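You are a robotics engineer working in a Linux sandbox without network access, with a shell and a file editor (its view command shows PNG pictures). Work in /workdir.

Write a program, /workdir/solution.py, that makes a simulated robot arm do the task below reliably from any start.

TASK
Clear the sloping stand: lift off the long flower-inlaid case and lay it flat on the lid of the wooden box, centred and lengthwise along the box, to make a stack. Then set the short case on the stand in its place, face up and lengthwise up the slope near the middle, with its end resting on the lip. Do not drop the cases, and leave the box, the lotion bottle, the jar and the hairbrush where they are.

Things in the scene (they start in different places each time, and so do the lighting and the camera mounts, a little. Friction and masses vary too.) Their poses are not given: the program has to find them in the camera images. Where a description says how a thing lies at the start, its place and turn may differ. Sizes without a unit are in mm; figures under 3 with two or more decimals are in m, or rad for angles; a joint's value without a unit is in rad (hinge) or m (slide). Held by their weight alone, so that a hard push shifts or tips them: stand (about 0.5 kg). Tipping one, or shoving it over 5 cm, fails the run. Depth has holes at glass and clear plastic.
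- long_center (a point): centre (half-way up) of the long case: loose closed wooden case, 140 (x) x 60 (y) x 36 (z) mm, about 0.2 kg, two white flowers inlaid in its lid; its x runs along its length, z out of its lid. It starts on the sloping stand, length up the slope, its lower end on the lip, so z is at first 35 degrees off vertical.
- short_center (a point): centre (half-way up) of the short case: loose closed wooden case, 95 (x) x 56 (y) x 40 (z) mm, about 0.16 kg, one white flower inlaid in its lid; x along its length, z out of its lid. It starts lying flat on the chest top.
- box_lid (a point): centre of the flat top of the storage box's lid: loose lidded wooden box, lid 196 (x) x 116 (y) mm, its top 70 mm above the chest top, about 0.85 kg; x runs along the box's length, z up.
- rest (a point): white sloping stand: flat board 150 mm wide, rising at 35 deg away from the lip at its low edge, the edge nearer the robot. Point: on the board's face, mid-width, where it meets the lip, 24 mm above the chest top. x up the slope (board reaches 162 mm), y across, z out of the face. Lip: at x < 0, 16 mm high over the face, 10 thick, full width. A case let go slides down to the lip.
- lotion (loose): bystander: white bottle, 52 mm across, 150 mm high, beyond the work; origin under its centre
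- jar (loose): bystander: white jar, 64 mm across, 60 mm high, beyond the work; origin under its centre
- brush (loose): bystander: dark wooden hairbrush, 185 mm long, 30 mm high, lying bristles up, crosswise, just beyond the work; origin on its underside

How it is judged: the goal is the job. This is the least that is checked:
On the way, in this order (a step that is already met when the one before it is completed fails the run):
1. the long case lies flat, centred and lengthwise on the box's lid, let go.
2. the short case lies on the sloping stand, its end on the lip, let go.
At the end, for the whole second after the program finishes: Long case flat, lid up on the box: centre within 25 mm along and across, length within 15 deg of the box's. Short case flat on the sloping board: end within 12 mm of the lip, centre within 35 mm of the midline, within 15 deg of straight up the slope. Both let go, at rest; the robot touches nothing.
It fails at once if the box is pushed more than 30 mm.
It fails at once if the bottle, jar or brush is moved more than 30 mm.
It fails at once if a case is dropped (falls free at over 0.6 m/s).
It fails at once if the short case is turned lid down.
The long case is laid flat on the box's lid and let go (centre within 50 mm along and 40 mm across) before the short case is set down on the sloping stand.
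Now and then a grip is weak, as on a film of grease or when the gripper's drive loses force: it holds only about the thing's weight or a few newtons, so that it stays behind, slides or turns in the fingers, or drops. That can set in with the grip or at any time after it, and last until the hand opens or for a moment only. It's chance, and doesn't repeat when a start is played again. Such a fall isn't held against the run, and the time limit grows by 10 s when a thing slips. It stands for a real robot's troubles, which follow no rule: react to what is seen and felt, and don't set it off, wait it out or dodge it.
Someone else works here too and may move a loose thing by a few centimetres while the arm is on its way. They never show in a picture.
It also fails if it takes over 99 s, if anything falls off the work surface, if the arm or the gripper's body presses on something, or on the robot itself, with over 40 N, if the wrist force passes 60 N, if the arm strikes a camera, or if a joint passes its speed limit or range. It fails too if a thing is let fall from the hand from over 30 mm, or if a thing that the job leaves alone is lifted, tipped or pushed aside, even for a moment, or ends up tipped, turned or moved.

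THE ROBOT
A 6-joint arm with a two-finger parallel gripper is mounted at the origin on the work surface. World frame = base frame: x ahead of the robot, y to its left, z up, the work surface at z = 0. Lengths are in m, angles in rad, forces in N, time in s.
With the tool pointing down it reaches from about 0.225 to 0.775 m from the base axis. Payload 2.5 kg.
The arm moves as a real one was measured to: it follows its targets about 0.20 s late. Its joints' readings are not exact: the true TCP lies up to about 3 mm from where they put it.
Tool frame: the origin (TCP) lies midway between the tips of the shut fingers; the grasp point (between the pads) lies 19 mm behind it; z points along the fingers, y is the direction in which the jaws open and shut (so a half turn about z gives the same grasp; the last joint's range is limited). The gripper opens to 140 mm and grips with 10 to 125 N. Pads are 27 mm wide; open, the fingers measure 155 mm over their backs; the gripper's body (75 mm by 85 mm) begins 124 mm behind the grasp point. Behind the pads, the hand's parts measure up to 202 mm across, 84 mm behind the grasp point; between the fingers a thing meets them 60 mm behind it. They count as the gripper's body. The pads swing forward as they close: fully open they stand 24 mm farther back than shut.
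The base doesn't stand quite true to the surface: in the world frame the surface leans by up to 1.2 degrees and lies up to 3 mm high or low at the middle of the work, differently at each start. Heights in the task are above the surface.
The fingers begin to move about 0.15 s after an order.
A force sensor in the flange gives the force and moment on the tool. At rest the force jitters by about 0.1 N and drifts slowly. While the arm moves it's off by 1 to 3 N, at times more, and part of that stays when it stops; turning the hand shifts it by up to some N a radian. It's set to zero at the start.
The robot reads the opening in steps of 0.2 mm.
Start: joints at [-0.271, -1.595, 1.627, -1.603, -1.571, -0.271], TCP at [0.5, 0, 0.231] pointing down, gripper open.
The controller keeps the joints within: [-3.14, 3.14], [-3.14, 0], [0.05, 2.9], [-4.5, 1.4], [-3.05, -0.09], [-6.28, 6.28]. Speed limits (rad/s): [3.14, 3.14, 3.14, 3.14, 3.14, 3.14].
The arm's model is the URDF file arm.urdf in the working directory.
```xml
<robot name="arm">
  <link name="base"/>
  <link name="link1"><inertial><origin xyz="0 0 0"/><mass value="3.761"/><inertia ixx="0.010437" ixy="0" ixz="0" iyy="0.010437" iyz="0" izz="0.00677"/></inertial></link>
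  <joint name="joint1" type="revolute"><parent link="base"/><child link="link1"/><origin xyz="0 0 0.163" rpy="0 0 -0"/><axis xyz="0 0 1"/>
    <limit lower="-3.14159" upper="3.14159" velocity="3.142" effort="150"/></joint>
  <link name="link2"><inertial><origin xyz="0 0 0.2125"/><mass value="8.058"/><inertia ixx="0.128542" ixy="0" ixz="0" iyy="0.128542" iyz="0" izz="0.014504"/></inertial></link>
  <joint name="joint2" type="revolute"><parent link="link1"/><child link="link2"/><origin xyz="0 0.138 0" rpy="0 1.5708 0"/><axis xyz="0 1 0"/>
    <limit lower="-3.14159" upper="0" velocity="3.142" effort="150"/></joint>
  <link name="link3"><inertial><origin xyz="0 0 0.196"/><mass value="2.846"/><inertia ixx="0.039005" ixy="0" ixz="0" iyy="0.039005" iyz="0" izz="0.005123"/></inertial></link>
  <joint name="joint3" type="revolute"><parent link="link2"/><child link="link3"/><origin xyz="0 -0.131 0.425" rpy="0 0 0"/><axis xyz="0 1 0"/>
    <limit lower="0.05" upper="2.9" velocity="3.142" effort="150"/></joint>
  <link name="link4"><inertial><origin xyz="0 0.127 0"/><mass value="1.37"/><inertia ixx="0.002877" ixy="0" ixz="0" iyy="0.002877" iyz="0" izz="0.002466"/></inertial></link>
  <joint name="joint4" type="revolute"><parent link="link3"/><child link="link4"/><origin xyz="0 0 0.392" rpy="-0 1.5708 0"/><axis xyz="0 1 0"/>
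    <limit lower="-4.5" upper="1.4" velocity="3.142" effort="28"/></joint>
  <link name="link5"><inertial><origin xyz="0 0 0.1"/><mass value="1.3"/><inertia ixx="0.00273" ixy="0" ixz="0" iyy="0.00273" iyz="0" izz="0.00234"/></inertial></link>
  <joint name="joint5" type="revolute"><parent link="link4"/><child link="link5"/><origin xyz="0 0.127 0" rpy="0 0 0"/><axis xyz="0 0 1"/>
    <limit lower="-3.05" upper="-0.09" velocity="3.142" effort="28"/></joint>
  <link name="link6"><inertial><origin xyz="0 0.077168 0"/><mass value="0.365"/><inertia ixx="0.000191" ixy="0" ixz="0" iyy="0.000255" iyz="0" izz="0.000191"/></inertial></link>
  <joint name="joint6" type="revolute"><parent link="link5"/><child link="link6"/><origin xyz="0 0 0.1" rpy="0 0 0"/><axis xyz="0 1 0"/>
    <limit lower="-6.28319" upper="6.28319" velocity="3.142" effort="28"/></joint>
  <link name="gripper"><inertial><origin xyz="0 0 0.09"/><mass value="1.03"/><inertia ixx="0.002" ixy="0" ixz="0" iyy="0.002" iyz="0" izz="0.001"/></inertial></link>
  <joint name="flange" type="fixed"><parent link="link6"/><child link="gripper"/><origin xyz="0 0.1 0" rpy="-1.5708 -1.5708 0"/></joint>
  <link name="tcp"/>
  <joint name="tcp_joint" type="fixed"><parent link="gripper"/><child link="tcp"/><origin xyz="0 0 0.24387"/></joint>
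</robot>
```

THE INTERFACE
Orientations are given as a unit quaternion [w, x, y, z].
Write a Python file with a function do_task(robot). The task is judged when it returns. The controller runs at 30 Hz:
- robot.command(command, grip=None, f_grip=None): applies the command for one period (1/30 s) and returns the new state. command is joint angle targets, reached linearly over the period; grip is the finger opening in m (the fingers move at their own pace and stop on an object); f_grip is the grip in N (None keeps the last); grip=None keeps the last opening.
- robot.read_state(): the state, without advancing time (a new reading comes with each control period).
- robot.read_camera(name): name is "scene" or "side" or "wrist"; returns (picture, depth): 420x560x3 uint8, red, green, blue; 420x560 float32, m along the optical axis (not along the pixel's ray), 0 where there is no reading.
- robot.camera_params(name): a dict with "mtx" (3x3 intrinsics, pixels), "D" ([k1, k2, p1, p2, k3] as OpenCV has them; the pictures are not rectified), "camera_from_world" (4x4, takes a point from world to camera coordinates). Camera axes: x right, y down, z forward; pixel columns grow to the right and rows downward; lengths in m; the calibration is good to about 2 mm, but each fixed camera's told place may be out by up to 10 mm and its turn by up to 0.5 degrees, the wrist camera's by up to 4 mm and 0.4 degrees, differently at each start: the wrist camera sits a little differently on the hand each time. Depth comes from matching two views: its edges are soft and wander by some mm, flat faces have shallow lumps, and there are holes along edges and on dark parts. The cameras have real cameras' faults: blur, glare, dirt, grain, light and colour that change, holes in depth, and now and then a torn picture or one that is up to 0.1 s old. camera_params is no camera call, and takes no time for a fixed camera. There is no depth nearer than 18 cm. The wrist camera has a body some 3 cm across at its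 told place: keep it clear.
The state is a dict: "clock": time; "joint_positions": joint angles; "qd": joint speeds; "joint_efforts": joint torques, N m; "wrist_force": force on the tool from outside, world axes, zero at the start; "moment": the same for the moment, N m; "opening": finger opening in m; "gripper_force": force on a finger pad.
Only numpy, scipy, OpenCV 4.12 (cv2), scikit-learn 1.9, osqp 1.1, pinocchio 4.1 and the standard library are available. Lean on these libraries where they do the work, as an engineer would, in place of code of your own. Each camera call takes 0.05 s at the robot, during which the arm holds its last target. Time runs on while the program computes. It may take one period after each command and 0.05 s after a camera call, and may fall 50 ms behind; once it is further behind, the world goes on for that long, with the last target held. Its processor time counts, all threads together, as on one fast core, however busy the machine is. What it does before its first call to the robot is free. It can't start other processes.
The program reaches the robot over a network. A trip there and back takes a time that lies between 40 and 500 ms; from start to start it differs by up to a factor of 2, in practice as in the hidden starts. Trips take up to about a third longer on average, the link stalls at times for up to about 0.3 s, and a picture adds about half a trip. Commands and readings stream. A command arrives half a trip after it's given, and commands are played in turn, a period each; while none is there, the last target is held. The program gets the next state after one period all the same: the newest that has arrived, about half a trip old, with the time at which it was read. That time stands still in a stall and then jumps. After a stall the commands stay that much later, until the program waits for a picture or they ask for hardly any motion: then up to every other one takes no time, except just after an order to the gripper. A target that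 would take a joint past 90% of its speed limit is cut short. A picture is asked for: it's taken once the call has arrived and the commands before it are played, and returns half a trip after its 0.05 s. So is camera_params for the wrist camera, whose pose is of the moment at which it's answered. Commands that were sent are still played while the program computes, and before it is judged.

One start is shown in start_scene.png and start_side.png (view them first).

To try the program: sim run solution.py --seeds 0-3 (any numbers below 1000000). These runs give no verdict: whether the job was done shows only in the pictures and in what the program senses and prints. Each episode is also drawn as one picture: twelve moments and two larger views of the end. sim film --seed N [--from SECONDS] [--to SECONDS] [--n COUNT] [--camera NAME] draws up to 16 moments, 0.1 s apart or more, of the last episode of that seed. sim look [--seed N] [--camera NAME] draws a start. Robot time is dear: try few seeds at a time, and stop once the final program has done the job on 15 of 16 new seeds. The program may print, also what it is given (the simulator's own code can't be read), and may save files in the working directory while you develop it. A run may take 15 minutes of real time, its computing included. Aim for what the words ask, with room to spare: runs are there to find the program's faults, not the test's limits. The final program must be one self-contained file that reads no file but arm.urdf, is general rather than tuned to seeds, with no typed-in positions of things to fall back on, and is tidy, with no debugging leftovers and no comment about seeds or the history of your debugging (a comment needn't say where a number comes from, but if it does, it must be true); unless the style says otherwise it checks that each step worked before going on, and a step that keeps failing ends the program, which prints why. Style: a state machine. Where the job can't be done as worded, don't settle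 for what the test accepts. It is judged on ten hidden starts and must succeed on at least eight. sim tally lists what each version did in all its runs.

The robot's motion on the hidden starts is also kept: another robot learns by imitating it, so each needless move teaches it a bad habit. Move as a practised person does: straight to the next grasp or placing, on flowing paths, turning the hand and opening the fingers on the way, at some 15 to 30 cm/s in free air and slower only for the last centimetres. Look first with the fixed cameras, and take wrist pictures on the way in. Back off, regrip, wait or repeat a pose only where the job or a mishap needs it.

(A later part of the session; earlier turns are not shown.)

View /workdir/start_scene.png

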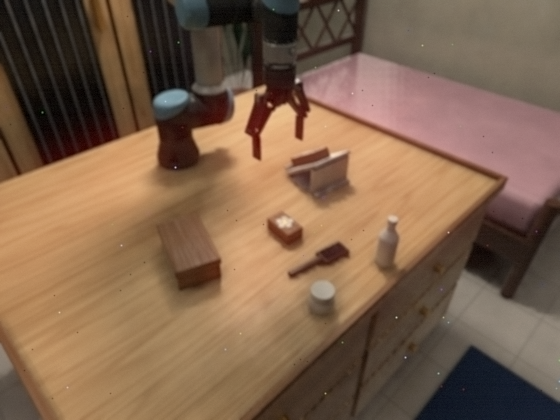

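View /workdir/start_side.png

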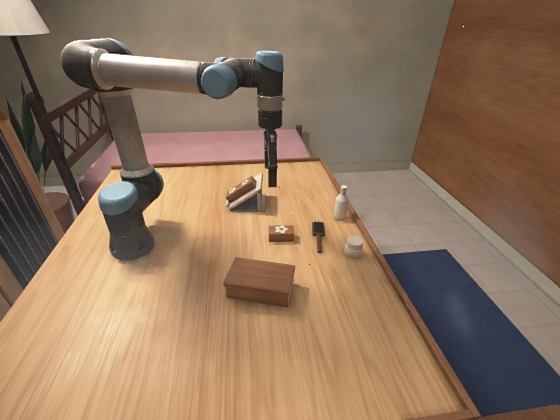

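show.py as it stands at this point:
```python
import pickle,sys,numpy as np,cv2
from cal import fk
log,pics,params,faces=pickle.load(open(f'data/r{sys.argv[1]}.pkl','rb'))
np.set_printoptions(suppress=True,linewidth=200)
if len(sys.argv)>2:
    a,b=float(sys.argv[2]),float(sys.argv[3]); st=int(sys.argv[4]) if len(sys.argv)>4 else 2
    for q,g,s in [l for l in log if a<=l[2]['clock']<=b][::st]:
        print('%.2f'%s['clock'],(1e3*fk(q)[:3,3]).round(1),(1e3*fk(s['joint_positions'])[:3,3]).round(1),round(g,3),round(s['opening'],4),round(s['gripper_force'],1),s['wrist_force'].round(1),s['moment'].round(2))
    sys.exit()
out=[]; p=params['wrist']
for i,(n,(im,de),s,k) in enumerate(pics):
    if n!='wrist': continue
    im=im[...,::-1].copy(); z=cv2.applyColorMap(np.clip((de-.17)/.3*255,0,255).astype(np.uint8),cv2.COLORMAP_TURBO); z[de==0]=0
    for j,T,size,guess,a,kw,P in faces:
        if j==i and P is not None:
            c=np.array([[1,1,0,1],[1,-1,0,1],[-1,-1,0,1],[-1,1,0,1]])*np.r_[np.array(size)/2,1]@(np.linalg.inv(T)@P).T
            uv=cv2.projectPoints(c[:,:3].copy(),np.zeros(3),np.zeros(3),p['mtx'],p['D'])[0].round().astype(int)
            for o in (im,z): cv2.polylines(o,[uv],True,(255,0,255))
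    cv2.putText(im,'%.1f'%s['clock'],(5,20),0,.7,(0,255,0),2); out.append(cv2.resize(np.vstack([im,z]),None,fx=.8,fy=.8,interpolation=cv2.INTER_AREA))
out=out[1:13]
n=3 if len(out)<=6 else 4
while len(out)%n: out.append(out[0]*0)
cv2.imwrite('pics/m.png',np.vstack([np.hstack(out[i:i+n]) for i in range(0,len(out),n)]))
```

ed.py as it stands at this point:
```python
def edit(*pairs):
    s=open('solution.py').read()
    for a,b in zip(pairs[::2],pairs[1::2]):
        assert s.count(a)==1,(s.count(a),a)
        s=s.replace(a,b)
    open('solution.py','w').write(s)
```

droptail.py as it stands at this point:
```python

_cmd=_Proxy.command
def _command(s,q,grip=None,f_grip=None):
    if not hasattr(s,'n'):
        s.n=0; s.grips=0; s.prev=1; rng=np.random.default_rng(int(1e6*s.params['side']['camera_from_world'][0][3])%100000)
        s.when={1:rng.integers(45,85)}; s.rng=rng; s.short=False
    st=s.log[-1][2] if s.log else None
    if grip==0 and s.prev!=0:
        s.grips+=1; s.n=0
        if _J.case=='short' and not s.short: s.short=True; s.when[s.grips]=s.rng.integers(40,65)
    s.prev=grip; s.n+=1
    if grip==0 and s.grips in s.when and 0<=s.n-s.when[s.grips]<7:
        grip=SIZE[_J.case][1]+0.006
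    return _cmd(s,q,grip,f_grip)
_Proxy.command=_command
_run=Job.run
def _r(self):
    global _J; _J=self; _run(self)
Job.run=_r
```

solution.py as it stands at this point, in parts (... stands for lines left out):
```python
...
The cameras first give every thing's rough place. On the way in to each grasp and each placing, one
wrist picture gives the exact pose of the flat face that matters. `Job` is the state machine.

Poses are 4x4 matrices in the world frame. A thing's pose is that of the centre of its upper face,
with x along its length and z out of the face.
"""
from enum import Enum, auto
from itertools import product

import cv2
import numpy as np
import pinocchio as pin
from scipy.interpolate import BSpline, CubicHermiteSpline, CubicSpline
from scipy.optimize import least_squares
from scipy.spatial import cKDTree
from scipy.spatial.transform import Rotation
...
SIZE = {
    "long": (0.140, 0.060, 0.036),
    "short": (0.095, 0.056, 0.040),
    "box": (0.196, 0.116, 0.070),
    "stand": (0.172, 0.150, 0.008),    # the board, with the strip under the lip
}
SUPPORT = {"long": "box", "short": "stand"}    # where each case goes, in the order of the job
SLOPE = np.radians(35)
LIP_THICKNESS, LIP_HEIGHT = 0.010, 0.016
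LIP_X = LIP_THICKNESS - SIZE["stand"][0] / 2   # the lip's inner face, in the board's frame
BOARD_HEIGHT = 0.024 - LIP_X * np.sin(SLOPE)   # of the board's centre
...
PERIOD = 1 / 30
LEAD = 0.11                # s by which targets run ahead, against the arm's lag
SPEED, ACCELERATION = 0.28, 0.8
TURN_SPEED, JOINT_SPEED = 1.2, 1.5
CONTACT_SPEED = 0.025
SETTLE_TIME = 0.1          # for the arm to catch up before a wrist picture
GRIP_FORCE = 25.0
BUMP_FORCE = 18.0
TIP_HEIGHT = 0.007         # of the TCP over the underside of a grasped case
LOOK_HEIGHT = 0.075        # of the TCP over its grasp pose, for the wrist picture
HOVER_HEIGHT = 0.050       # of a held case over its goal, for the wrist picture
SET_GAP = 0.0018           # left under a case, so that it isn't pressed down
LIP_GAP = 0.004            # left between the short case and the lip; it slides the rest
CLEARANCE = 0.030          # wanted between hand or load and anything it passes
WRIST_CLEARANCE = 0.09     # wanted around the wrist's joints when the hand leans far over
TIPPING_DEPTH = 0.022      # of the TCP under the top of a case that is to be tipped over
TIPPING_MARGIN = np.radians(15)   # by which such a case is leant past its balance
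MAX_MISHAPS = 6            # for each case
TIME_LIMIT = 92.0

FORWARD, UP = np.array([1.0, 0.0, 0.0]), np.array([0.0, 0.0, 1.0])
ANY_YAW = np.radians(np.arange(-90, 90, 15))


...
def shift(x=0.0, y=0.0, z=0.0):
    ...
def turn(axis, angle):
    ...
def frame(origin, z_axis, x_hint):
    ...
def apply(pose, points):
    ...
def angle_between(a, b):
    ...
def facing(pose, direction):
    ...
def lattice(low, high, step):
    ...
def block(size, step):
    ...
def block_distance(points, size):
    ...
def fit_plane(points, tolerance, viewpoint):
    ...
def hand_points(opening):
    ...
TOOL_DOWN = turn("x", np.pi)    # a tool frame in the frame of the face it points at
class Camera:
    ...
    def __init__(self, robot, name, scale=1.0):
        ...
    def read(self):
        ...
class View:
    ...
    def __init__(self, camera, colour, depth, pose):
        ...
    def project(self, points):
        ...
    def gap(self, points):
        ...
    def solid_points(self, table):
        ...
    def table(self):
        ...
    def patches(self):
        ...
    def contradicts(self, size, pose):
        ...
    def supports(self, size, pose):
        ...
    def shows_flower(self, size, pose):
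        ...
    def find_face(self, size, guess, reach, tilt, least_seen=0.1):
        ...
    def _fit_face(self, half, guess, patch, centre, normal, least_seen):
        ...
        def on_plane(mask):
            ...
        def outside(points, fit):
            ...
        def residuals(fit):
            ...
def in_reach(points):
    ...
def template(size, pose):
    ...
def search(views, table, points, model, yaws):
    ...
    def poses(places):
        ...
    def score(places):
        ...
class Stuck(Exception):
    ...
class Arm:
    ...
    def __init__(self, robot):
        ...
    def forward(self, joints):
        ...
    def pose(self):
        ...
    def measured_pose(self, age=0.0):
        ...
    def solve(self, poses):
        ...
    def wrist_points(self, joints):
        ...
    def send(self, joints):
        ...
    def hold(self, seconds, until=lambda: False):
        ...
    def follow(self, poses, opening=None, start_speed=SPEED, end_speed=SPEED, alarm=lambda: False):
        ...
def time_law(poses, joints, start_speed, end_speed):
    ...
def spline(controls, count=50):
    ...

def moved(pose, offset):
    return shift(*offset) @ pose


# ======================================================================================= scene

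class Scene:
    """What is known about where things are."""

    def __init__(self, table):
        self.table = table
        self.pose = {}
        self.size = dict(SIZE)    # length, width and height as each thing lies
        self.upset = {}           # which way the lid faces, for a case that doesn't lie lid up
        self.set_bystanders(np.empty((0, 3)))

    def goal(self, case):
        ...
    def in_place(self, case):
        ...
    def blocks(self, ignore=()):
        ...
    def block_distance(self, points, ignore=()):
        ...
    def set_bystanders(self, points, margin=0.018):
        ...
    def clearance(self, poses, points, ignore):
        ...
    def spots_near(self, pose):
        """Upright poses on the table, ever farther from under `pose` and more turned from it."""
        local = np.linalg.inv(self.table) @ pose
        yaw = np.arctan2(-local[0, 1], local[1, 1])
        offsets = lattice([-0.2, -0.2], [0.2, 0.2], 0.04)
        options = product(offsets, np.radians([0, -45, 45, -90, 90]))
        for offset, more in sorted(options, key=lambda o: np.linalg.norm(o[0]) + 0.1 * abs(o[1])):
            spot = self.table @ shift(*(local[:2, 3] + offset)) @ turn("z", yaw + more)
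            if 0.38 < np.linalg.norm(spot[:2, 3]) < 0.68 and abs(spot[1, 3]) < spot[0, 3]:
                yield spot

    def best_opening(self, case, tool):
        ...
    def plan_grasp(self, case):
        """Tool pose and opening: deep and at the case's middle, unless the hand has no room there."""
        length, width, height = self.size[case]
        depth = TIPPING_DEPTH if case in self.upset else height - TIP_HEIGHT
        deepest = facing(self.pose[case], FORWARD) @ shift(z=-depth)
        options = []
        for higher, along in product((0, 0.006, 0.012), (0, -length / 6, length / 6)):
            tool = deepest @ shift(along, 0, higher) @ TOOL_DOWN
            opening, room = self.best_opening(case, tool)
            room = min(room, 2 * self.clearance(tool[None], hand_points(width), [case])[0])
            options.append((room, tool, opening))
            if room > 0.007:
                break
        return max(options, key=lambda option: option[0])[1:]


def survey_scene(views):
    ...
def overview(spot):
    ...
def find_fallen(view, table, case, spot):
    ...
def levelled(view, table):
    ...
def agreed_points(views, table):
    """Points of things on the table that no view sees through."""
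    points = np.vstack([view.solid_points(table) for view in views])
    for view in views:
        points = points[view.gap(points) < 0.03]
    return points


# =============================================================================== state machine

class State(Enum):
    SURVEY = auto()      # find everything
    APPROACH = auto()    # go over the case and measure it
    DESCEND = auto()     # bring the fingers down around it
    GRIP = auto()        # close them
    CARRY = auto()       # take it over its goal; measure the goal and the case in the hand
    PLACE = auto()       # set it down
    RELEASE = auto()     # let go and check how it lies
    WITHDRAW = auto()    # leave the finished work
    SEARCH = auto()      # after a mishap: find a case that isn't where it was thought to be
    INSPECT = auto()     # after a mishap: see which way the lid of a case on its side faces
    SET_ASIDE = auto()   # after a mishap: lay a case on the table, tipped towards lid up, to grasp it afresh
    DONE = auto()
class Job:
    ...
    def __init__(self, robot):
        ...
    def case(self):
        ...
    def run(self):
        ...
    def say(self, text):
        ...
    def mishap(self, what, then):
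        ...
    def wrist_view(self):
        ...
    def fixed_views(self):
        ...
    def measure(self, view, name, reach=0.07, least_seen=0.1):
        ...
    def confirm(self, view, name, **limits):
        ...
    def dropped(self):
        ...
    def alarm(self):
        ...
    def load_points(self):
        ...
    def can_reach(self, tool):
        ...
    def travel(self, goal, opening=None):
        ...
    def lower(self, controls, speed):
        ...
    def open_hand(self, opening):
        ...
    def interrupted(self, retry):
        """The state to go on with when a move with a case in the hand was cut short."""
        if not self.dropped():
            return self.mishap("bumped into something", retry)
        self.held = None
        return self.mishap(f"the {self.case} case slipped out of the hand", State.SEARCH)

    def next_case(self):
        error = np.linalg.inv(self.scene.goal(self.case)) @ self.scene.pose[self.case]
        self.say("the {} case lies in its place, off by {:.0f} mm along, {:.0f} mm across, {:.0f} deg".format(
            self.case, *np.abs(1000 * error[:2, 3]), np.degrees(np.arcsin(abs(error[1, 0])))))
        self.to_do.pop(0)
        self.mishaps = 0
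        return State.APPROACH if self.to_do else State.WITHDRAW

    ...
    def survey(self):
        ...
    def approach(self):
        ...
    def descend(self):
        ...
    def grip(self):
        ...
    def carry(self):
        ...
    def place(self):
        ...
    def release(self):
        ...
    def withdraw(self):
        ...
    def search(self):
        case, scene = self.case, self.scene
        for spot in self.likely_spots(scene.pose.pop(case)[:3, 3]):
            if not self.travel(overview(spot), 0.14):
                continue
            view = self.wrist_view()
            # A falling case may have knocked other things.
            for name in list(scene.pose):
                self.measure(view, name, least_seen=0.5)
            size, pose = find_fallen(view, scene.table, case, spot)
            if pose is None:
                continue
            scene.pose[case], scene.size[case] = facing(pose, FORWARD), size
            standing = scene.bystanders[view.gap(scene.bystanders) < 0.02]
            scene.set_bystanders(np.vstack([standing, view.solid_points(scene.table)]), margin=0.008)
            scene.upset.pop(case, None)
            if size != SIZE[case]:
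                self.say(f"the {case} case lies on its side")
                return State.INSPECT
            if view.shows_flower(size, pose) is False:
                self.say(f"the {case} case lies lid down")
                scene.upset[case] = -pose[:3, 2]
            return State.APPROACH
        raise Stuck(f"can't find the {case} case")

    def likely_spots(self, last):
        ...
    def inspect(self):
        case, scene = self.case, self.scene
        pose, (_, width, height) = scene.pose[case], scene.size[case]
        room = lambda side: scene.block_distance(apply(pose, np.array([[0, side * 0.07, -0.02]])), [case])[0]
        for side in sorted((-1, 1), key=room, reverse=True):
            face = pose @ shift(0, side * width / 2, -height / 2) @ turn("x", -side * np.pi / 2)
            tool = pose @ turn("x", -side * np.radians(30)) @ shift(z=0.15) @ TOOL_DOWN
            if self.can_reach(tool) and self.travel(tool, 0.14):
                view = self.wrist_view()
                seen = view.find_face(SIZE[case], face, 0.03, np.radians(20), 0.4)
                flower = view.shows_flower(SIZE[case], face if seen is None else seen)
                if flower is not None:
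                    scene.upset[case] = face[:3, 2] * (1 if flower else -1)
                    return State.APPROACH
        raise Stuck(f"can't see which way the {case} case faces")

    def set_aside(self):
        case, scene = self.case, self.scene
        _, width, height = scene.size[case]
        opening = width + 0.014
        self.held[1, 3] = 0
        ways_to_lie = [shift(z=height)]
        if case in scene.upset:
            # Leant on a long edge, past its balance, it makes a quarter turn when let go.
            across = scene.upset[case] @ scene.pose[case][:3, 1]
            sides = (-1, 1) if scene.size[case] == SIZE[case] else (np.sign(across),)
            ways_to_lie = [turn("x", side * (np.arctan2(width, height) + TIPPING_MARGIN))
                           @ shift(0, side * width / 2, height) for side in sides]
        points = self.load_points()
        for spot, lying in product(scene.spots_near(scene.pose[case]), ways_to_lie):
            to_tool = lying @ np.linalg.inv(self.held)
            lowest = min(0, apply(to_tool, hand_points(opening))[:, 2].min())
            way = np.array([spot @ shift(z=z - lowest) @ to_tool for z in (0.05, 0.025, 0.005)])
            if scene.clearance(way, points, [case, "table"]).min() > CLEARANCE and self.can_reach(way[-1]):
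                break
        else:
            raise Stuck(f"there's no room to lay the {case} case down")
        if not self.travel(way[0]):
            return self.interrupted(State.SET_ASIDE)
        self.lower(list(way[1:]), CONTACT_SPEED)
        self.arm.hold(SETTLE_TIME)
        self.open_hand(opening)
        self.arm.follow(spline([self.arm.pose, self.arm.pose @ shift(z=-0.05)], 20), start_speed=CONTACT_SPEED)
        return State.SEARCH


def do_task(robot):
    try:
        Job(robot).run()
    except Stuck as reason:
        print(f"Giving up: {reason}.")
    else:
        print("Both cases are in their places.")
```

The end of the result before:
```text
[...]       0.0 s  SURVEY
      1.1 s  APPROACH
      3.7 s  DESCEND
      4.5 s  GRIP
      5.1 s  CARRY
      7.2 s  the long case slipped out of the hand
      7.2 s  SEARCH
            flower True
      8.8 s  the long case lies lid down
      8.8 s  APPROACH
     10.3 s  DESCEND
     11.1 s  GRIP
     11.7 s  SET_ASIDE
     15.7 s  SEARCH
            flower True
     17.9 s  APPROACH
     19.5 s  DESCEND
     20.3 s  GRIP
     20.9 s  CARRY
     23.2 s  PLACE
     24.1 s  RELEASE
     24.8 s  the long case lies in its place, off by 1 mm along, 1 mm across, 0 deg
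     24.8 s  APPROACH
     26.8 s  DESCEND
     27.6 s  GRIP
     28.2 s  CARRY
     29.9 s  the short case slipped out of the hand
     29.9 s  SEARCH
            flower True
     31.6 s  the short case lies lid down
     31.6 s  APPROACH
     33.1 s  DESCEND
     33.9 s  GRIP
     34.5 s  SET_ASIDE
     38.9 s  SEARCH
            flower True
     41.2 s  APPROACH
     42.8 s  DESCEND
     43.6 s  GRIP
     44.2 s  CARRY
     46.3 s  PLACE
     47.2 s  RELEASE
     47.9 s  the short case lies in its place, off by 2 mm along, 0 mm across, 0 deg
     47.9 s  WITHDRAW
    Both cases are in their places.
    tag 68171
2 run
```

```bash
cd /workdir; cp $(sim film --seed 11 --from 14.6 --to 17.2 --n 12 --camera wrist | cut -d' ' -f2) pics/f.png; cp $(sim film --seed 11 --from 14.6 --to 17.2 --n 12 --camera scene | cut -d' ' -f2) pics/g.png; python3 show.py 68171 13.8 16.2 3
```

View /workdir/pics/f.png

View /workdir/pics/g.png

```text
13.82 [404.6 -71.2  65.8] [404.3 -71.1  92.9] 0.0 0.0589 25.4 [-1.7 -2.2 -5.7] [-2.21  0.87 -0.05]
13.92 [404.7 -71.3  56.2] [404.4 -71.   92.4] 0.0 0.0589 25.4 [-1.3 -2.2 -5.2] [-2.11  0.83 -0.04]
14.03 [404.7 -71.4  51.4] [404.5 -71.   87.5] 0.0 0.0589 25.4 [-1.4 -1.5 -3.9] [-2.06  0.81 -0.03]
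14.12 [404.8 -71.5  48.2] [404.7 -71.3  78. ] 0.0 0.0589 25.4 [-1.5 -1.8 -5.1] [-2.18  0.86 -0.05]
14.23 [404.8 -71.5  48. ] [404.7 -71.4  65.2] 0.0 0.0589 25.4 [-1.3 -1.9 -5.8] [-2.29  0.89 -0.05]
14.32 [404.8 -71.5  48. ] [404.7 -71.4  58.4] 0.0 0.0589 25.4 [-1.2 -2.1 -6.2] [-2.28  0.88 -0.05]
14.43 [404.8 -71.5  48. ] [404.7 -71.5  52.6] 0.0 0.0589 25.4 [-1.6 -1.9 -5.7] [-2.27  0.89 -0.03]
14.51 [404.8 -71.5  48. ] [404.7 -71.5  50.1] 0.0 0.0589 25.4 [-1.2 -2.4 -5.3] [-2.26  0.87 -0.05]
14.62 [404.8 -71.5  48. ] [404.7 -71.5  48.6] 0.074 0.0589 25.4 [-1.1 -2.  -5.2] [-2.22  0.86 -0.04]
14.72 [404.8 -71.5  48. ] [404.7 -71.5  48.2] 0.074 0.0589 25.4 [-1.2 -1.9 -4.8] [-2.21  0.86 -0.04]
14.82 [404.8 -71.5  48. ] [404.7 -71.5  48. ] 0.074 0.0589 25.4 [-1.3 -1.9 -5. ] [-2.21  0.87 -0.05]
14.93 [404.8 -71.5  48. ] [404.7 -71.5  48. ] 0.074 0.0709 1.1 [-1.3 -2.3 -4.3] [-2.25  0.89 -0.06]
15.02 [404.3 -72.6  48.4] [404.8 -71.5  48. ] 0.074 0.074 0.0 [-1.2 -2.1 -3.2] [-1.72  0.68 -0.04]
15.12 [402.6 -77.3  49.9] [404.7 -71.5  48. ] 0.074 0.074 0.0 [-1.3 -2.  -3.4] [-1.68  0.67 -0.04]
15.22 [399.6 -85.6  52.5] [404.7 -71.5  48. ] 0.074 0.074 0.0 [-1.3 -1.9 -3.5] [-1.68  0.67 -0.04]
15.32 [394.4 -99.9  57.1] [404.6 -71.9  48.2] 0.074 0.074 0.0 [-1.2 -1.7 -3.8] [-1.69  0.67 -0.05]
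15.42 [ 388.7 -115.7   62.1] [403.8 -73.9  48.8] 0.074 0.074 0.0 [-1.3 -1.5 -4.3] [-1.69  0.67 -0.05]
15.51 [ 388.4 -116.5   62.4] [402.2 -78.2  50.2] 0.074 0.074 0.0 [-1.4 -1.4 -4.6] [-1.69  0.67 -0.04]
15.62 [ 388.4 -116.5   62.4] [398.5 -88.7  53.5] 0.074 0.074 0.0 [-0.2 -0.5 -4. ] [-1.69  0.67 -0.04]
15.72 [ 388.4 -116.5   62.4] [ 394.  -101.6   57.5] 0.074 0.074 0.0 [-0.8 -2.8 -3.1] [-1.69  0.68 -0.05]
15.81 [ 387.4 -119.3   63.3] [ 391.3 -109.4   59.9] 0.074 0.074 0.0 [-1.4 -2.4 -3.6] [-1.7   0.68 -0.04]
15.91 [ 383.  -131.2   67.2] [ 389.6 -113.8   61.4] 0.074 0.074 0.0 [-1.5 -2.  -4.1] [-1.68  0.68 -0.03]
16.00 [ 375.7 -148.6   76.7] [ 388.9 -115.4   61.9] 0.074 0.074 0.0 [-0.9 -1.5 -4.3] [-1.68  0.67 -0.04]
16.11 [ 371.3 -154.6   88.5] [ 388.3 -116.8   62.5] 0.074 0.074 0.0 [-0.8 -0.8 -4.4] [-1.69  0.68 -0.03]
```

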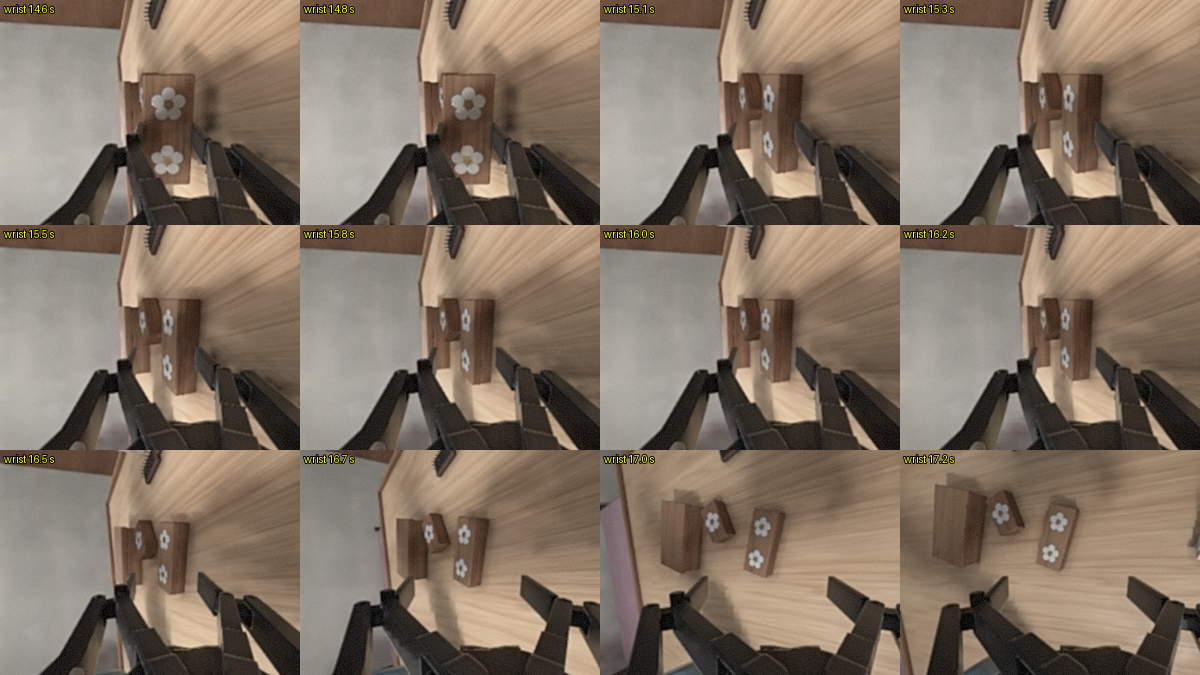

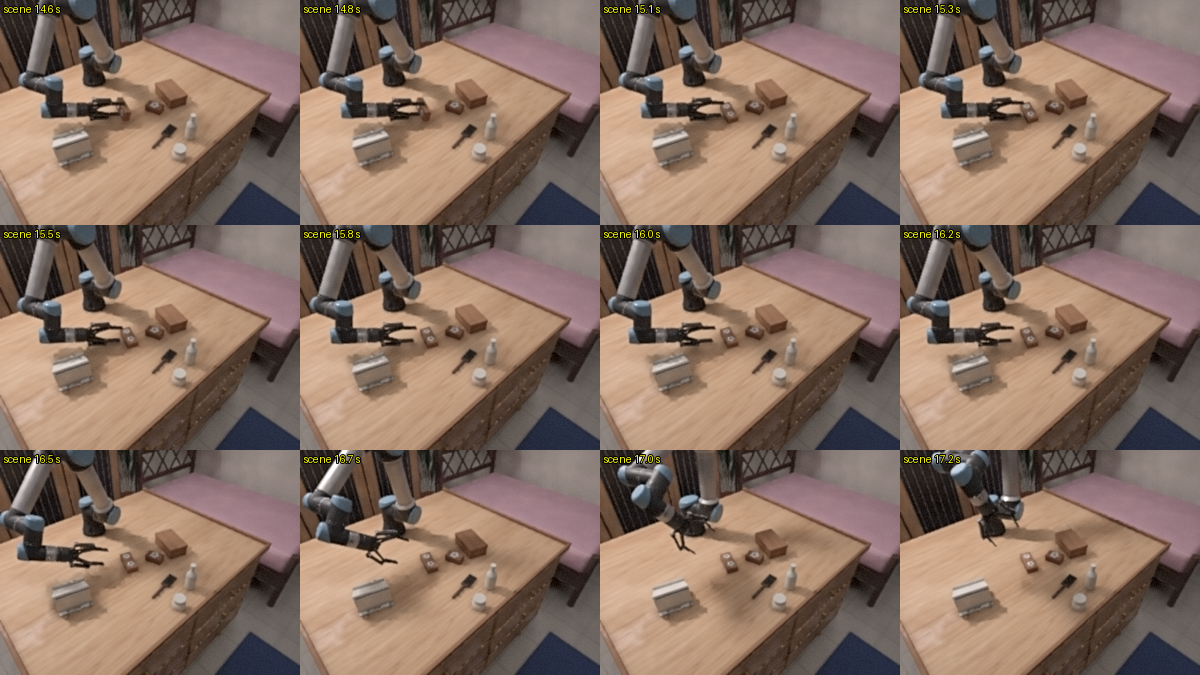

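```bash
cd /workdir; python3 - <<'E'
from ed import edit
edit('''TIPPING_DEPTH = 0.022      # of the TCP under the top of a case that is to be tipped over
TIPPING_MARGIN = np.radians(15)   # by which such a case is leant past its balance
''','',
'''        self.upset = {}           # which way the lid faces, for a case that doesn't lie lid up
''','''        self.upset = {}           # for a case that doesn't lie lid up: its `Turn`
''',
'class Scene:','''class Turn(NamedTuple):
    """The next quarter turn of a case that doesn't lie lid up; both are directions in the world."""
    lid: np.ndarray       # the way the lid faces now
    rising: np.ndarray    # the side that is to come out on top


class Scene:''',
'from itertools import product\n','from itertools import product\nfrom typing import NamedTuple\n',
'0.38 < np.linalg.norm(spot[:2, 3]) < 0.68','0.42 < np.linalg.norm(spot[:2, 3]) < 0.56',
'''        """Upright poses on the table, ever farther from under `pose` and more turned from it."""''','''        """Poses on the table in the middle of the arm's reach, ever farther from `pose` and more turned."""''',
'lattice([-0.2, -0.2], [0.2, 0.2], 0.04)','lattice([-0.28, -0.28], [0.28, 0.28], 0.04)',
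'''        depth = TIPPING_DEPTH if case in self.upset else height - TIP_HEIGHT
        deepest = facing(self.pose[case], FORWARD) @ shift(z=-depth)
''','''        pose = facing(self.pose[case], FORWARD)
        if case in self.upset:
            # Leaning half-way to the rising side, the hand is as clear of the table after the turn as before.
            side = np.sign(self.upset[case].rising @ pose[:3, 0])
            inset, depth = (min(extent - 0.015, 0.045) for extent in (length, height))
            tool = pose @ shift(side * (length / 2 - inset), 0, -depth) @ turn("y", side * np.pi / 4) @ TOOL_DOWN
            return tool, self.best_opening(case, tool)[0]
        deepest = pose @ shift(z=TIP_HEIGHT - height)
''',
'scene.upset[case] = -pose[:3, 2]','self.plan_turn(-pose[:3, 2])',
'scene.upset[case] = face[:3, 2] * (1 if flower else -1)','self.plan_turn(face[:3, 2] * (1 if flower else -1))',
'tipped towards lid up','turned towards lid up',
'''    def next_case(self):''','''    def plan_turn(self, lid):
        """Choose the end on which to stand a case that lies on its side or its lid."""
        case, scene = self.case, self.scene
        options = []
        for side in (-1, 1):
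            scene.upset[case] = Turn(lid, side * scene.pose[case][:3, 0])
            tool, _ = scene.plan_grasp(case)
            if self.can_reach(tool) and self.can_reach(tool @ shift(z=-LOOK_HEIGHT)):
                options.append((scene.best_opening(case, tool)[1], scene.upset[case]))
        if not options:
            raise Stuck(f"can't reach the {case} case to turn it lid up")
        scene.upset[case] = max(options, key=lambda option: option[0])[1]

    def next_case(self):''')
s=open('solution.py').read()
a=s.index('    def set_aside(self)'); b=s.index('def do_task')
s=s[:a]+'''    def set_aside(self):
        case, scene = self.case, self.scene
        length, width, height = size = scene.size[case]
        self.held[1, 3] = 0
        pose = self.arm.pose @ self.held
        lying = shift(z=height)
        if case in scene.upset:
            lid, rising = (direction @ pose[:3, :3] for direction in scene.upset[case])
            lying = shift(z=length / 2) @ turn("y", -np.copysign(np.pi / 2, rising[0])) @ shift(z=height / 2)
            size = height, width, length
        to_tool, points = lying @ np.linalg.inv(self.held), self.load_points()
        for spot in scene.spots_near(pose):
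            way = [spot @ shift(z=z) @ to_tool for z in (0.05, 0.025, 0.004)]
            if scene.clearance(np.array(way), points, [case, "table"]).min() > 0.04 and self.can_reach(way[-1]):
                break
        else:
            raise Stuck(f"there's no room to lay the {case} case down")
        if not self.travel(way[0]):
            return self.interrupted(State.SET_ASIDE)
        self.lower(way[1:], CONTACT_SPEED)
        self.arm.hold(SETTLE_TIME)
        self.open_hand(width + 0.04)

        scene.pose[case], scene.size[case] = spot @ shift(z=size[2]), size
        if scene.upset.pop(case, None) is not None and size != SIZE[case]:
            # It stands on its end now, and the next turn is to bring the lid up.
            lid = (spot @ lying)[:3, :3] @ lid
            scene.upset[case] = Turn(lid, rising=lid)
            scene.pose[case], scene.size[case] = frame(scene.pose[case][:3, 3], spot[:3, 2], lid), SIZE[case][::-1]
        return State.APPROACH


'''+s[b:]
open('solution.py','w').write(s)
E
cat > tiptail.py <<'E'

_sf=View.shows_flower; _lied=set()
def _shows(self,size,pose):
    r=_sf(self,size,pose); print('        flower',r)
    if r and size not in _lied and _J.case=='long' and pose[2,2]>.9: _lied.add(size); return False
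    return r
View.shows_flower=_shows
E
sed -i "s/if _J.case=='short' and not s.short/if False/" droptail.py
cat solution.py devtail.py droptail.py tiptail.py > drop.py; sim run drop.py --seeds 10-11 | grep -v -E "printed:"
```

```text
seed 10: ran (24.11 s, 0.38 s of it while the program computed)
  peaks (forces smoothed over 0.04 s; joint_speed as a share of its limit): {'wrist_N': 20.37, 'joint_speed': 0.48}
      0.0 s  SURVEY
      0.8 s  APPROACH
            face (0.14, 0.06, 0.036) [-10.6   3.7   4.7] [-0.5  0.  -0.1]
            face (0.172, 0.15, 0.008) [-13.2  -9.9   4.8] [-0.6 -0.   0. ]
      3.1 s  DESCEND
      4.0 s  GRIP
      4.5 s  CARRY
      6.7 s  the long case slipped out of the hand
      6.7 s  SEARCH
            face (0.196, 0.116, 0.07) NONE
            face (0.172, 0.15, 0.008) NONE
            face (0.095, 0.056, 0.04) [-5.5 -0.4 -0.3] [ 0.6 -1.3  0.8]
            face (0.14, 0.06, 0.036) [  4.  -12.1 -10. ] [ 0.8  0.8 20.3]
            flower True
      8.3 s  the long case lies lid down
      8.3 s  APPROACH
            face (0.14, 0.06, 0.036) [ 0.8  3.  -3.6] [-0.3 -0.1  0.1]
     10.2 s  DESCEND
     11.2 s  GRIP
     11.8 s  SET_ASIDE
     15.4 s  APPROACH
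            face (0.036, 0.06, 0.14) NONE
            face (0.036, 0.06, 0.14) NONE
     18.1 s  the long case isn't where it was
     18.1 s  SEARCH
            face (0.196, 0.116, 0.07) NONE
            face (0.172, 0.15, 0.008) NONE
            face (0.095, 0.056, 0.04) NONE
            face (0.14, 0.06, 0.036) NONE
            face (0.14, 0.036, 0.06) NONE
            face (0.196, 0.116, 0.07) NONE
            face (0.172, 0.15, 0.008) NONE
            face (0.095, 0.056, 0.04) [1.9 3.7 0. ] [-0.8 -0.3  0.2]
            face (0.14, 0.06, 0.036) NONE
            face (0.14, 0.036, 0.06) NONE
            face (0.196, 0.116, 0.07) NONE
            face (0.172, 0.15, 0.008) NONE
            face (0.095, 0.056, 0.04) NONE
            face (0.14, 0.06, 0.036) NONE
            face (0.14, 0.036, 0.06) NONE
    Giving up: can't find the long case.
    tag 38320
seed 11: stopped at 23.57 s: the arm or the gripper's body pressed on something with over 40 N (23.57 s, 0.17 s of it while the program computed)
  peaks (forces smoothed over 0.04 s; joint_speed as a share of its limit): {'wrist_N': 6.6, 'joint_speed': 0.48}
      0.0 s  SURVEY
      1.1 s  APPROACH
            face (0.14, 0.06, 0.036) [-12.7   1.    0.2] [-0.8  0.2 -1.6]
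            face (0.172, 0.15, 0.008) [-14.3   5.7   0.1] [-0.7  0.2 -0.4]
      3.7 s  DESCEND
      4.5 s  GRIP
      5.1 s  CARRY
      7.2 s  the long case slipped out of the hand
      7.2 s  SEARCH
            face (0.196, 0.116, 0.07) [-8.5 -1.4 -1.6] [0.  0.1 1.3]
            face (0.172, 0.15, 0.008) NONE
            face (0.095, 0.056, 0.04) [-0.6  4.4 -1.5] [ 0.6 -0.1  1. ]
            face (0.14, 0.06, 0.036) [  9.6 -34.2 -15. ] [ -1.3  -0.  -17.2]
            flower True
      8.8 s  the long case lies lid down
      8.8 s  APPROACH
            face (0.14, 0.06, 0.036) NONE
            face (0.14, 0.06, 0.036) NONE
     11.0 s  DESCEND
     11.8 s  GRIP
     12.4 s  SET_ASIDE
     16.1 s  APPROACH
            face (0.036, 0.06, 0.14) NONE
            face (0.036, 0.06, 0.14) NONE
     19.1 s  DESCEND
     19.9 s  GRIP
     20.6 s  SET_ASIDE
seed 10 drawn, picture: /workdir/pics/film_35_10.png
seed 11 drawn, picture: /workdir/pics/film_35_11.png
2 run
```

```bash
cd /workdir; python3 show.py 38320;  cp $(sim film --seed 11 --from 14 --to 23.6 --n 16 --camera scene | cut -d' ' -f2) pics/g.png; python3 show.py 38320 14 15.6 3
```

View /workdir/pics/m.png

View /workdir/pics/g.png

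```text
14.03 [439.  -86.4 149.6] [439.3 -85.8 148.4] 0.0 0.0595 27.3 [-0.3 -0.6 -1.7] [ 0.61 -1.76 -0.05]
14.12 [439.  -86.4 146.4] [439.2 -86.1 148.9] 0.0 0.0595 27.3 [-0.6 -0.8 -0.7] [ 0.59 -1.73 -0.04]
14.22 [438.8 -86.3 133.3] [439.1 -86.2 149.2] 0.0 0.0595 27.3 [-0.6 -0.8 -0.7] [ 0.6  -1.73 -0.04]
14.32 [438.6 -86.1 117.8] [439.2 -86.3 148.8] 0.0 0.0595 27.3 [-0.8 -0.4 -0. ] [ 0.56 -1.69 -0.05]
14.43 [438.5 -86.1 110.3] [439.2 -86.3 144.7] 0.0 0.0595 27.3 [-1.  -0.8  0.8] [ 0.53 -1.6  -0.04]
14.53 [438.4 -86.  106. ] [439.1 -86.3 134.5] 0.0 0.0595 27.3 [-0.8 -0.9  0.5] [ 0.57 -1.7  -0.03]
14.62 [438.4 -86.  103.6] [438.8 -86.2 123.8] 0.0 0.0595 27.3 [-0.1 -0.7 -1.3] [ 0.61 -1.79 -0.04]
14.72 [438.4 -86.  103.6] [438.6 -86.1 114.4] 0.0 0.0595 27.3 [-0.5 -0.8 -0.1] [ 0.6  -1.78 -0.04]
14.82 [438.4 -86.  103.6] [438.5 -86.  108.7] 0.0 0.0595 27.3 [-0.4 -0.5 -1. ] [ 0.6  -1.77 -0.03]
14.93 [438.4 -86.  103.6] [438.3 -86.2 105.8] 0.0 0.0595 27.0 [ 1.6 -1.3 15.6] [-0.43  1.35  0.19]
15.01 [438.4 -86.  103.6] [438.5 -86.5 105.3] 0.1 0.0595 24.1 [ 2.9 -2.7 18.8] [-1.13  1.7   0.58]
15.12 [438.4 -86.  103.6] [438.6 -86.8 105.1] 0.1 0.0593 23.6 [ 3.2 -3.2 21.1] [-1.43  2.09  0.74]
15.21 [438.4 -86.  103.6] [438.6 -86.8 105. ] 0.1 0.0593 23.6 [ 3.  -3.3 21.4] [-1.51  2.18  0.79]
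15.32 [438.4 -86.  103.6] [438.6 -86.3 104.3] 0.1 0.0674 0.0 [-0.4 -0.6  1. ] [ 0.5  -1.4  -0.07]
15.43 [438.4 -86.  103.6] [438.4 -86.  103.7] 0.1 0.0921 0.0 [-0.4 -0.8  1.7] [ 0.45 -1.33 -0.04]
15.52 [439.2 -85.7 104.4] [438.4 -86.  103.6] 0.1 0.0999 0.0 [-0.4 -1.   1.6] [ 0.45 -1.33 -0.04]
```

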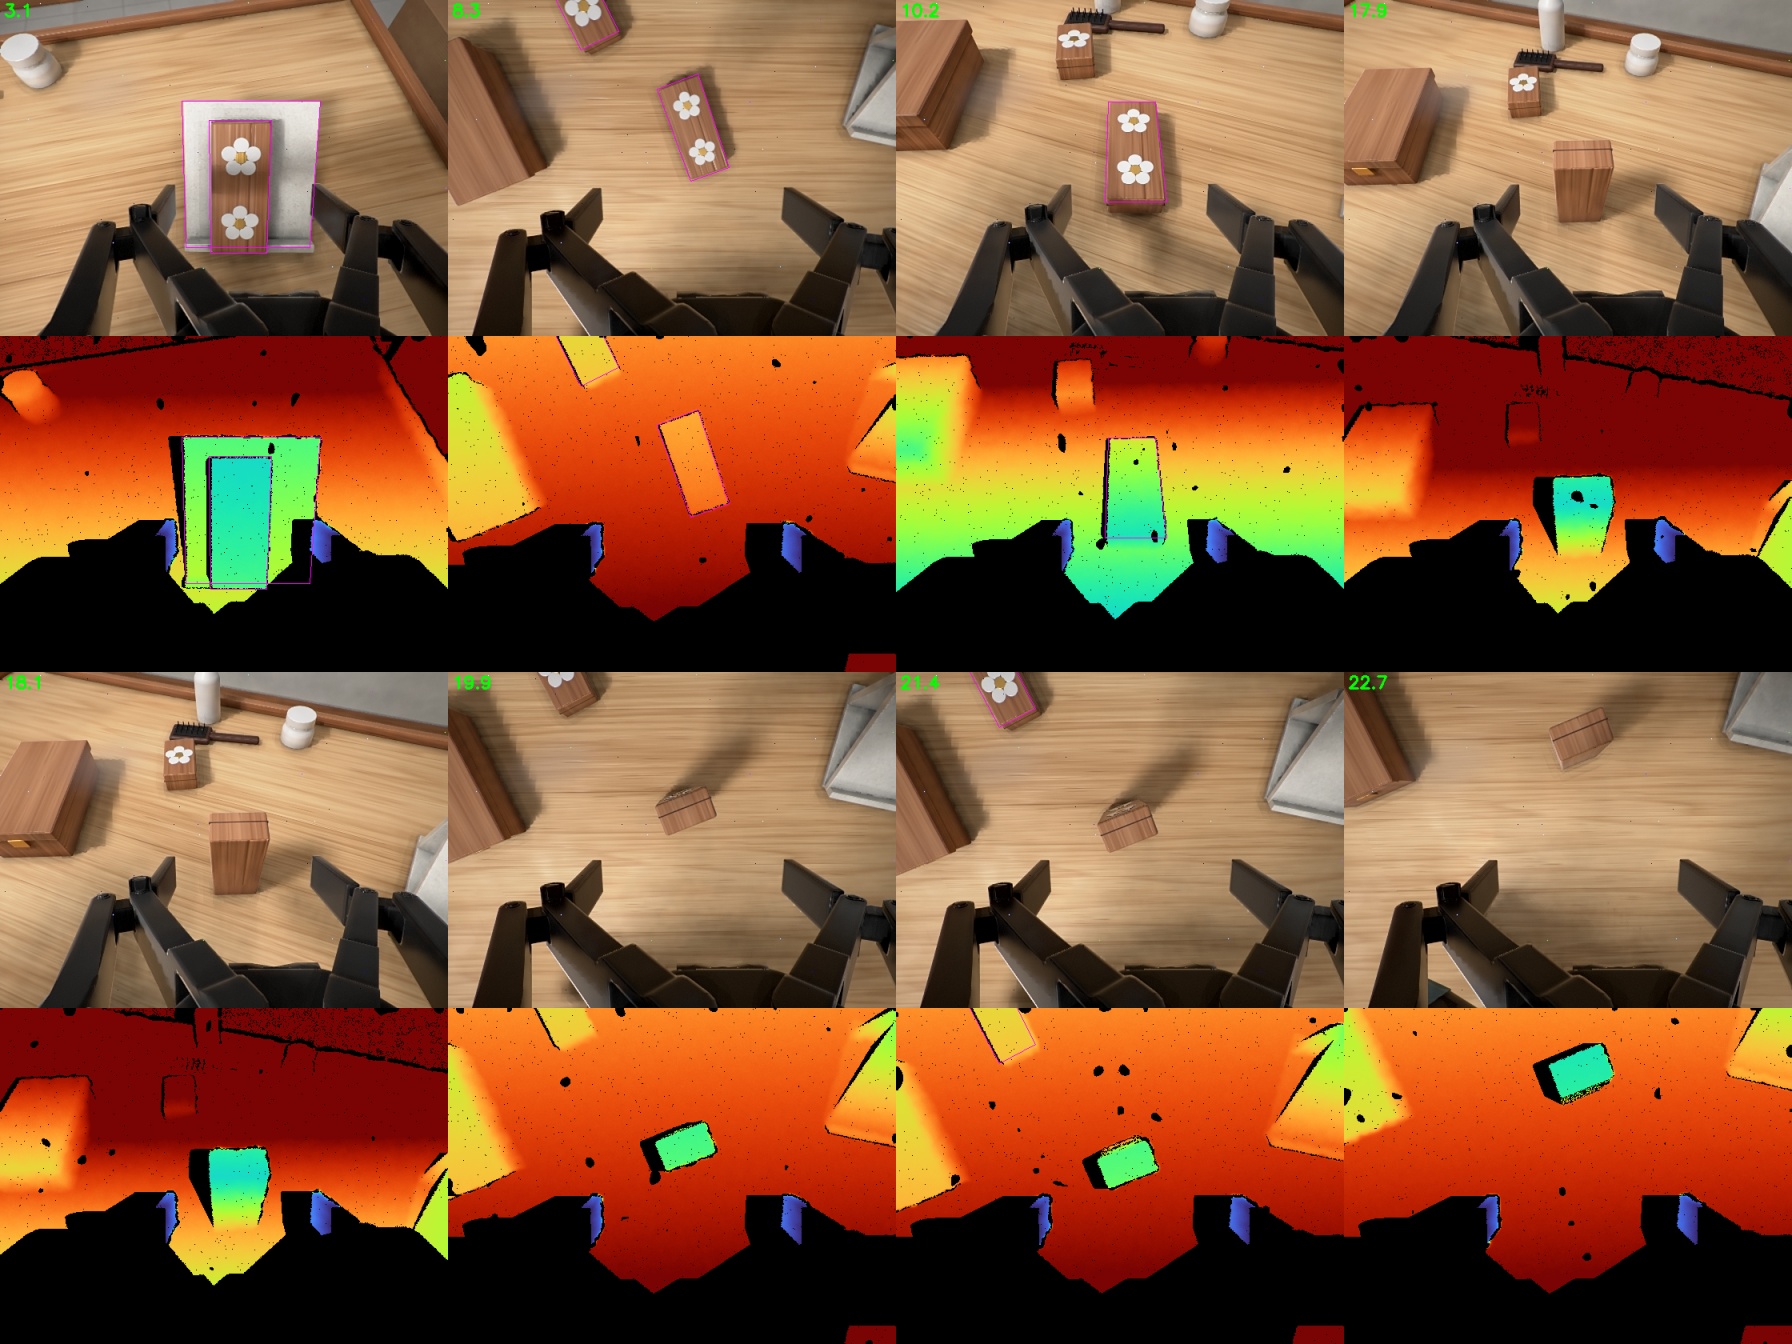

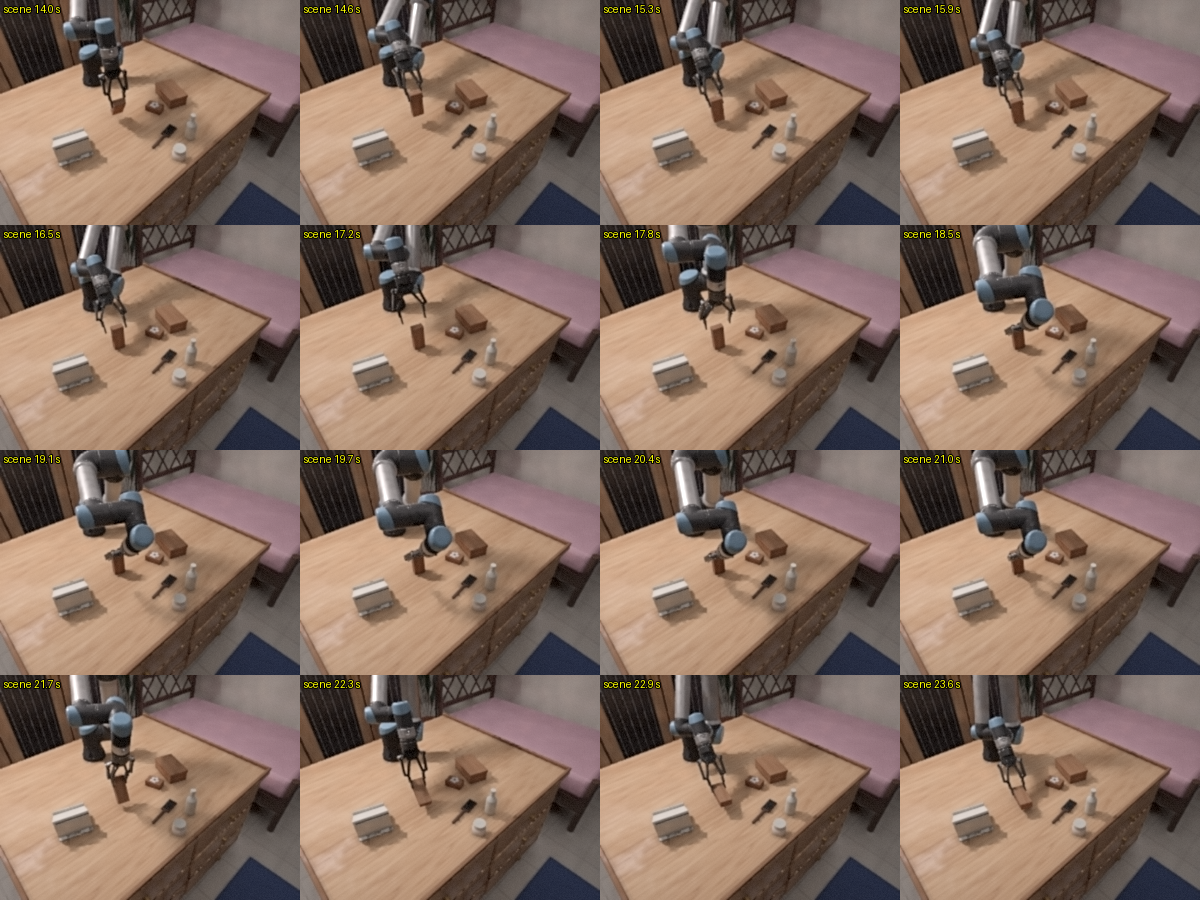

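```bash
cd /workdir; cat > t3.py <<'E'
import pickle,glob
from solution import *
np.set_printoptions(suppress=True,linewidth=200,precision=3)
class R:
    def read_state(s): return {'joint_positions':np.array([-0.271,-1.595,1.627,-1.603,-1.571,-0.271])}
arm=Arm(R())
def selfd(q):
    arm.forward(q); o=[arm.data.oMi[i].translation.copy() for i in range(1,7)]; T=arm.forward(q)
    seg=lambda a,b:np.linspace(a,b,25)
    up=np.vstack([seg(o[0]*[1,1,0],o[0]),seg(o[0],o[1]),seg(o[1],arm.data.oMi[2].act(np.array([0,0,.425])))])
    w=np.vstack([seg(o[3],o[4]),seg(o[4],o[5]),seg(o[5],T[:3,3])])
    return cKDTree(up).query(w)[0].min()
for f in glob.glob('data/r*.pkl'):
    log,pics,params,faces=pickle.load(open(f,'rb'))
    Q=np.array([l[0] for l in log]); d=[selfd(q) for q in Q[::3]]; k=np.argmin(d)*3
    st=[x[-1] for x in faces if x[2][0]==.172 and x[-1] is not None][0]
    print(f,'min self %.3f'%min(d),'q3 %.2f'%Q[:,2].max(),'stand',st[:2,3],'r %.3f'%np.hypot(*st[:2,3]),'yaw %.0f'%np.degrees(np.arctan2(st[1,0],st[0,0])))
for x,y,yaw,tilt,z in [(.42,-.1,-17,45,.03),(.41,-.1,-17,45,.06),(.44,-.1,-17,45,.03),(.39,.17,0,35,.06),(.39,.17,20,35,.06),(.39,-.17,-20,35,.06),(.39,-.17,20,35,.06),(.35,.25,25,35,.06),(.35,-.25,-25,35,.06)]:
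    T=shift(x,y,z)@turn('z',np.radians(yaw))@turn('y',-np.radians(tilt))@TOOL_DOWN
    for b in (0,.08):
        p=arm.solve(spline([arm.pose,T@shift(z=-b)],20)); print(x,y,yaw,tilt,b,None if p is None else (p[-1],round(selfd(p[-1]),3)))
E
python3 t3.py
```

```text
data/r41934.pkl min self 0.293 q3 2.30 stand [ 0.586 -0.299] r 0.658 yaw -16
data/r68171.pkl min self 0.225 q3 2.53 stand [ 0.414 -0.391] r 0.569 yaw -15
data/r47357.pkl min self 0.218 q3 2.55 stand [0.4   0.322] r 0.514 yaw 16
data/r38320.pkl min self 0.148 q3 2.75 stand [ 0.513 -0.389] r 0.643 yaw -11
data/r55739.pkl min self 0.292 q3 2.30 stand [0.565 0.213] r 0.604 yaw -10
data/r67555.pkl min self 0.323 q3 2.17 stand [ 0.593 -0.348] r 0.688 yaw -14
data/r35816.pkl min self 0.253 q3 2.44 stand [ 0.477 -0.306] r 0.567 yaw -16
data/r27921.pkl min self 0.237 q3 2.49 stand [ 0.527 -0.219] r 0.570 yaw -14
data/r71462.pkl min self 0.211 q3 2.57 stand [0.426 0.207] r 0.474 yaw -10
data/r46300.pkl min self 0.272 q3 2.38 stand [0.496 0.355] r 0.610 yaw 13
data/r59503.pkl min self 0.298 q3 2.28 stand [0.454 0.361] r 0.580 yaw -8
data/r50731.pkl min self 0.310 q3 2.23 stand [0.519 0.329] r 0.614 yaw -8
data/r49407.pkl min self 0.315 q3 2.21 stand [ 0.604 -0.266] r 0.660 yaw -4
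data/r51382.pkl min self 0.233 q3 2.50 stand [0.348 0.368] r 0.506 yaw 4
data/r39927.pkl min self 0.307 q3 2.24 stand [0.538 0.383] r 0.660 yaw 10
data/r42625.pkl min self 0.307 q3 2.24 stand [ 0.451 -0.372] r 0.585 yaw 11
0.42 -0.1 -17 45 0 None
0.42 -0.1 -17 45 0.08 None
0.41 -0.1 -17 45 0 None
0.41 -0.1 -17 45 0.08 None
0.44 -0.1 -17 45 0 None
0.44 -0.1 -17 45 0.08 (array([-1.137, -2.781,  2.88 , -2.258, -1.016, -0.669]), np.float64(0.102))
0.39 0.17 0 35 0 (array([ 0.174, -1.899,  2.696, -2.972, -1.67 ,  0.143]), np.float64(0.169))
0.39 0.17 0 35 0.08 (array([ 0.219, -2.251,  2.623, -2.543, -1.696,  0.18 ]), np.float64(0.194))
0.39 0.17 20 35 0 (array([-0.161, -2.075,  2.752, -2.797, -1.287, -0.43 ]), np.float64(0.149))
0.39 0.17 20 35 0.08 (array([-0.326, -2.548,  2.654, -2.177, -1.204, -0.58 ]), np.float64(0.184))
0.39 -0.17 -20 35 0 (array([-1.09 , -2.115,  2.745, -2.677, -1.173, -0.643]), np.float64(0.152))
0.39 -0.17 -20 35 0.08 (array([-1.313, -2.577,  2.629, -2.002, -1.08 , -0.867]), np.float64(0.192))
0.39 -0.17 20 35 0 (array([-1.301, -1.916,  2.499, -2.098, -0.962, -1.668]), np.float64(0.235))
0.39 -0.17 20 35 0.08 (array([-1.465, -2.076,  2.363, -1.691, -0.98 , -1.865]), np.float64(0.273))
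0.35 0.25 25 35 0 (array([ 0.176, -1.991,  2.735, -2.909, -1.423, -0.214]), np.float64(0.155))
0.35 0.25 25 35 0.08 (array([ 0.097, -2.431,  2.658, -2.381, -1.379, -0.281]), np.float64(0.183))
0.35 -0.25 -25 35 0 (array([-1.367, -2.098,  2.716, -2.585, -1.093, -0.833]), np.float64(0.162))
0.35 -0.25 -25 35 0.08 (array([-1.601, -2.513,  2.596, -1.924, -1.016, -1.087]), np.float64(0.204))
```

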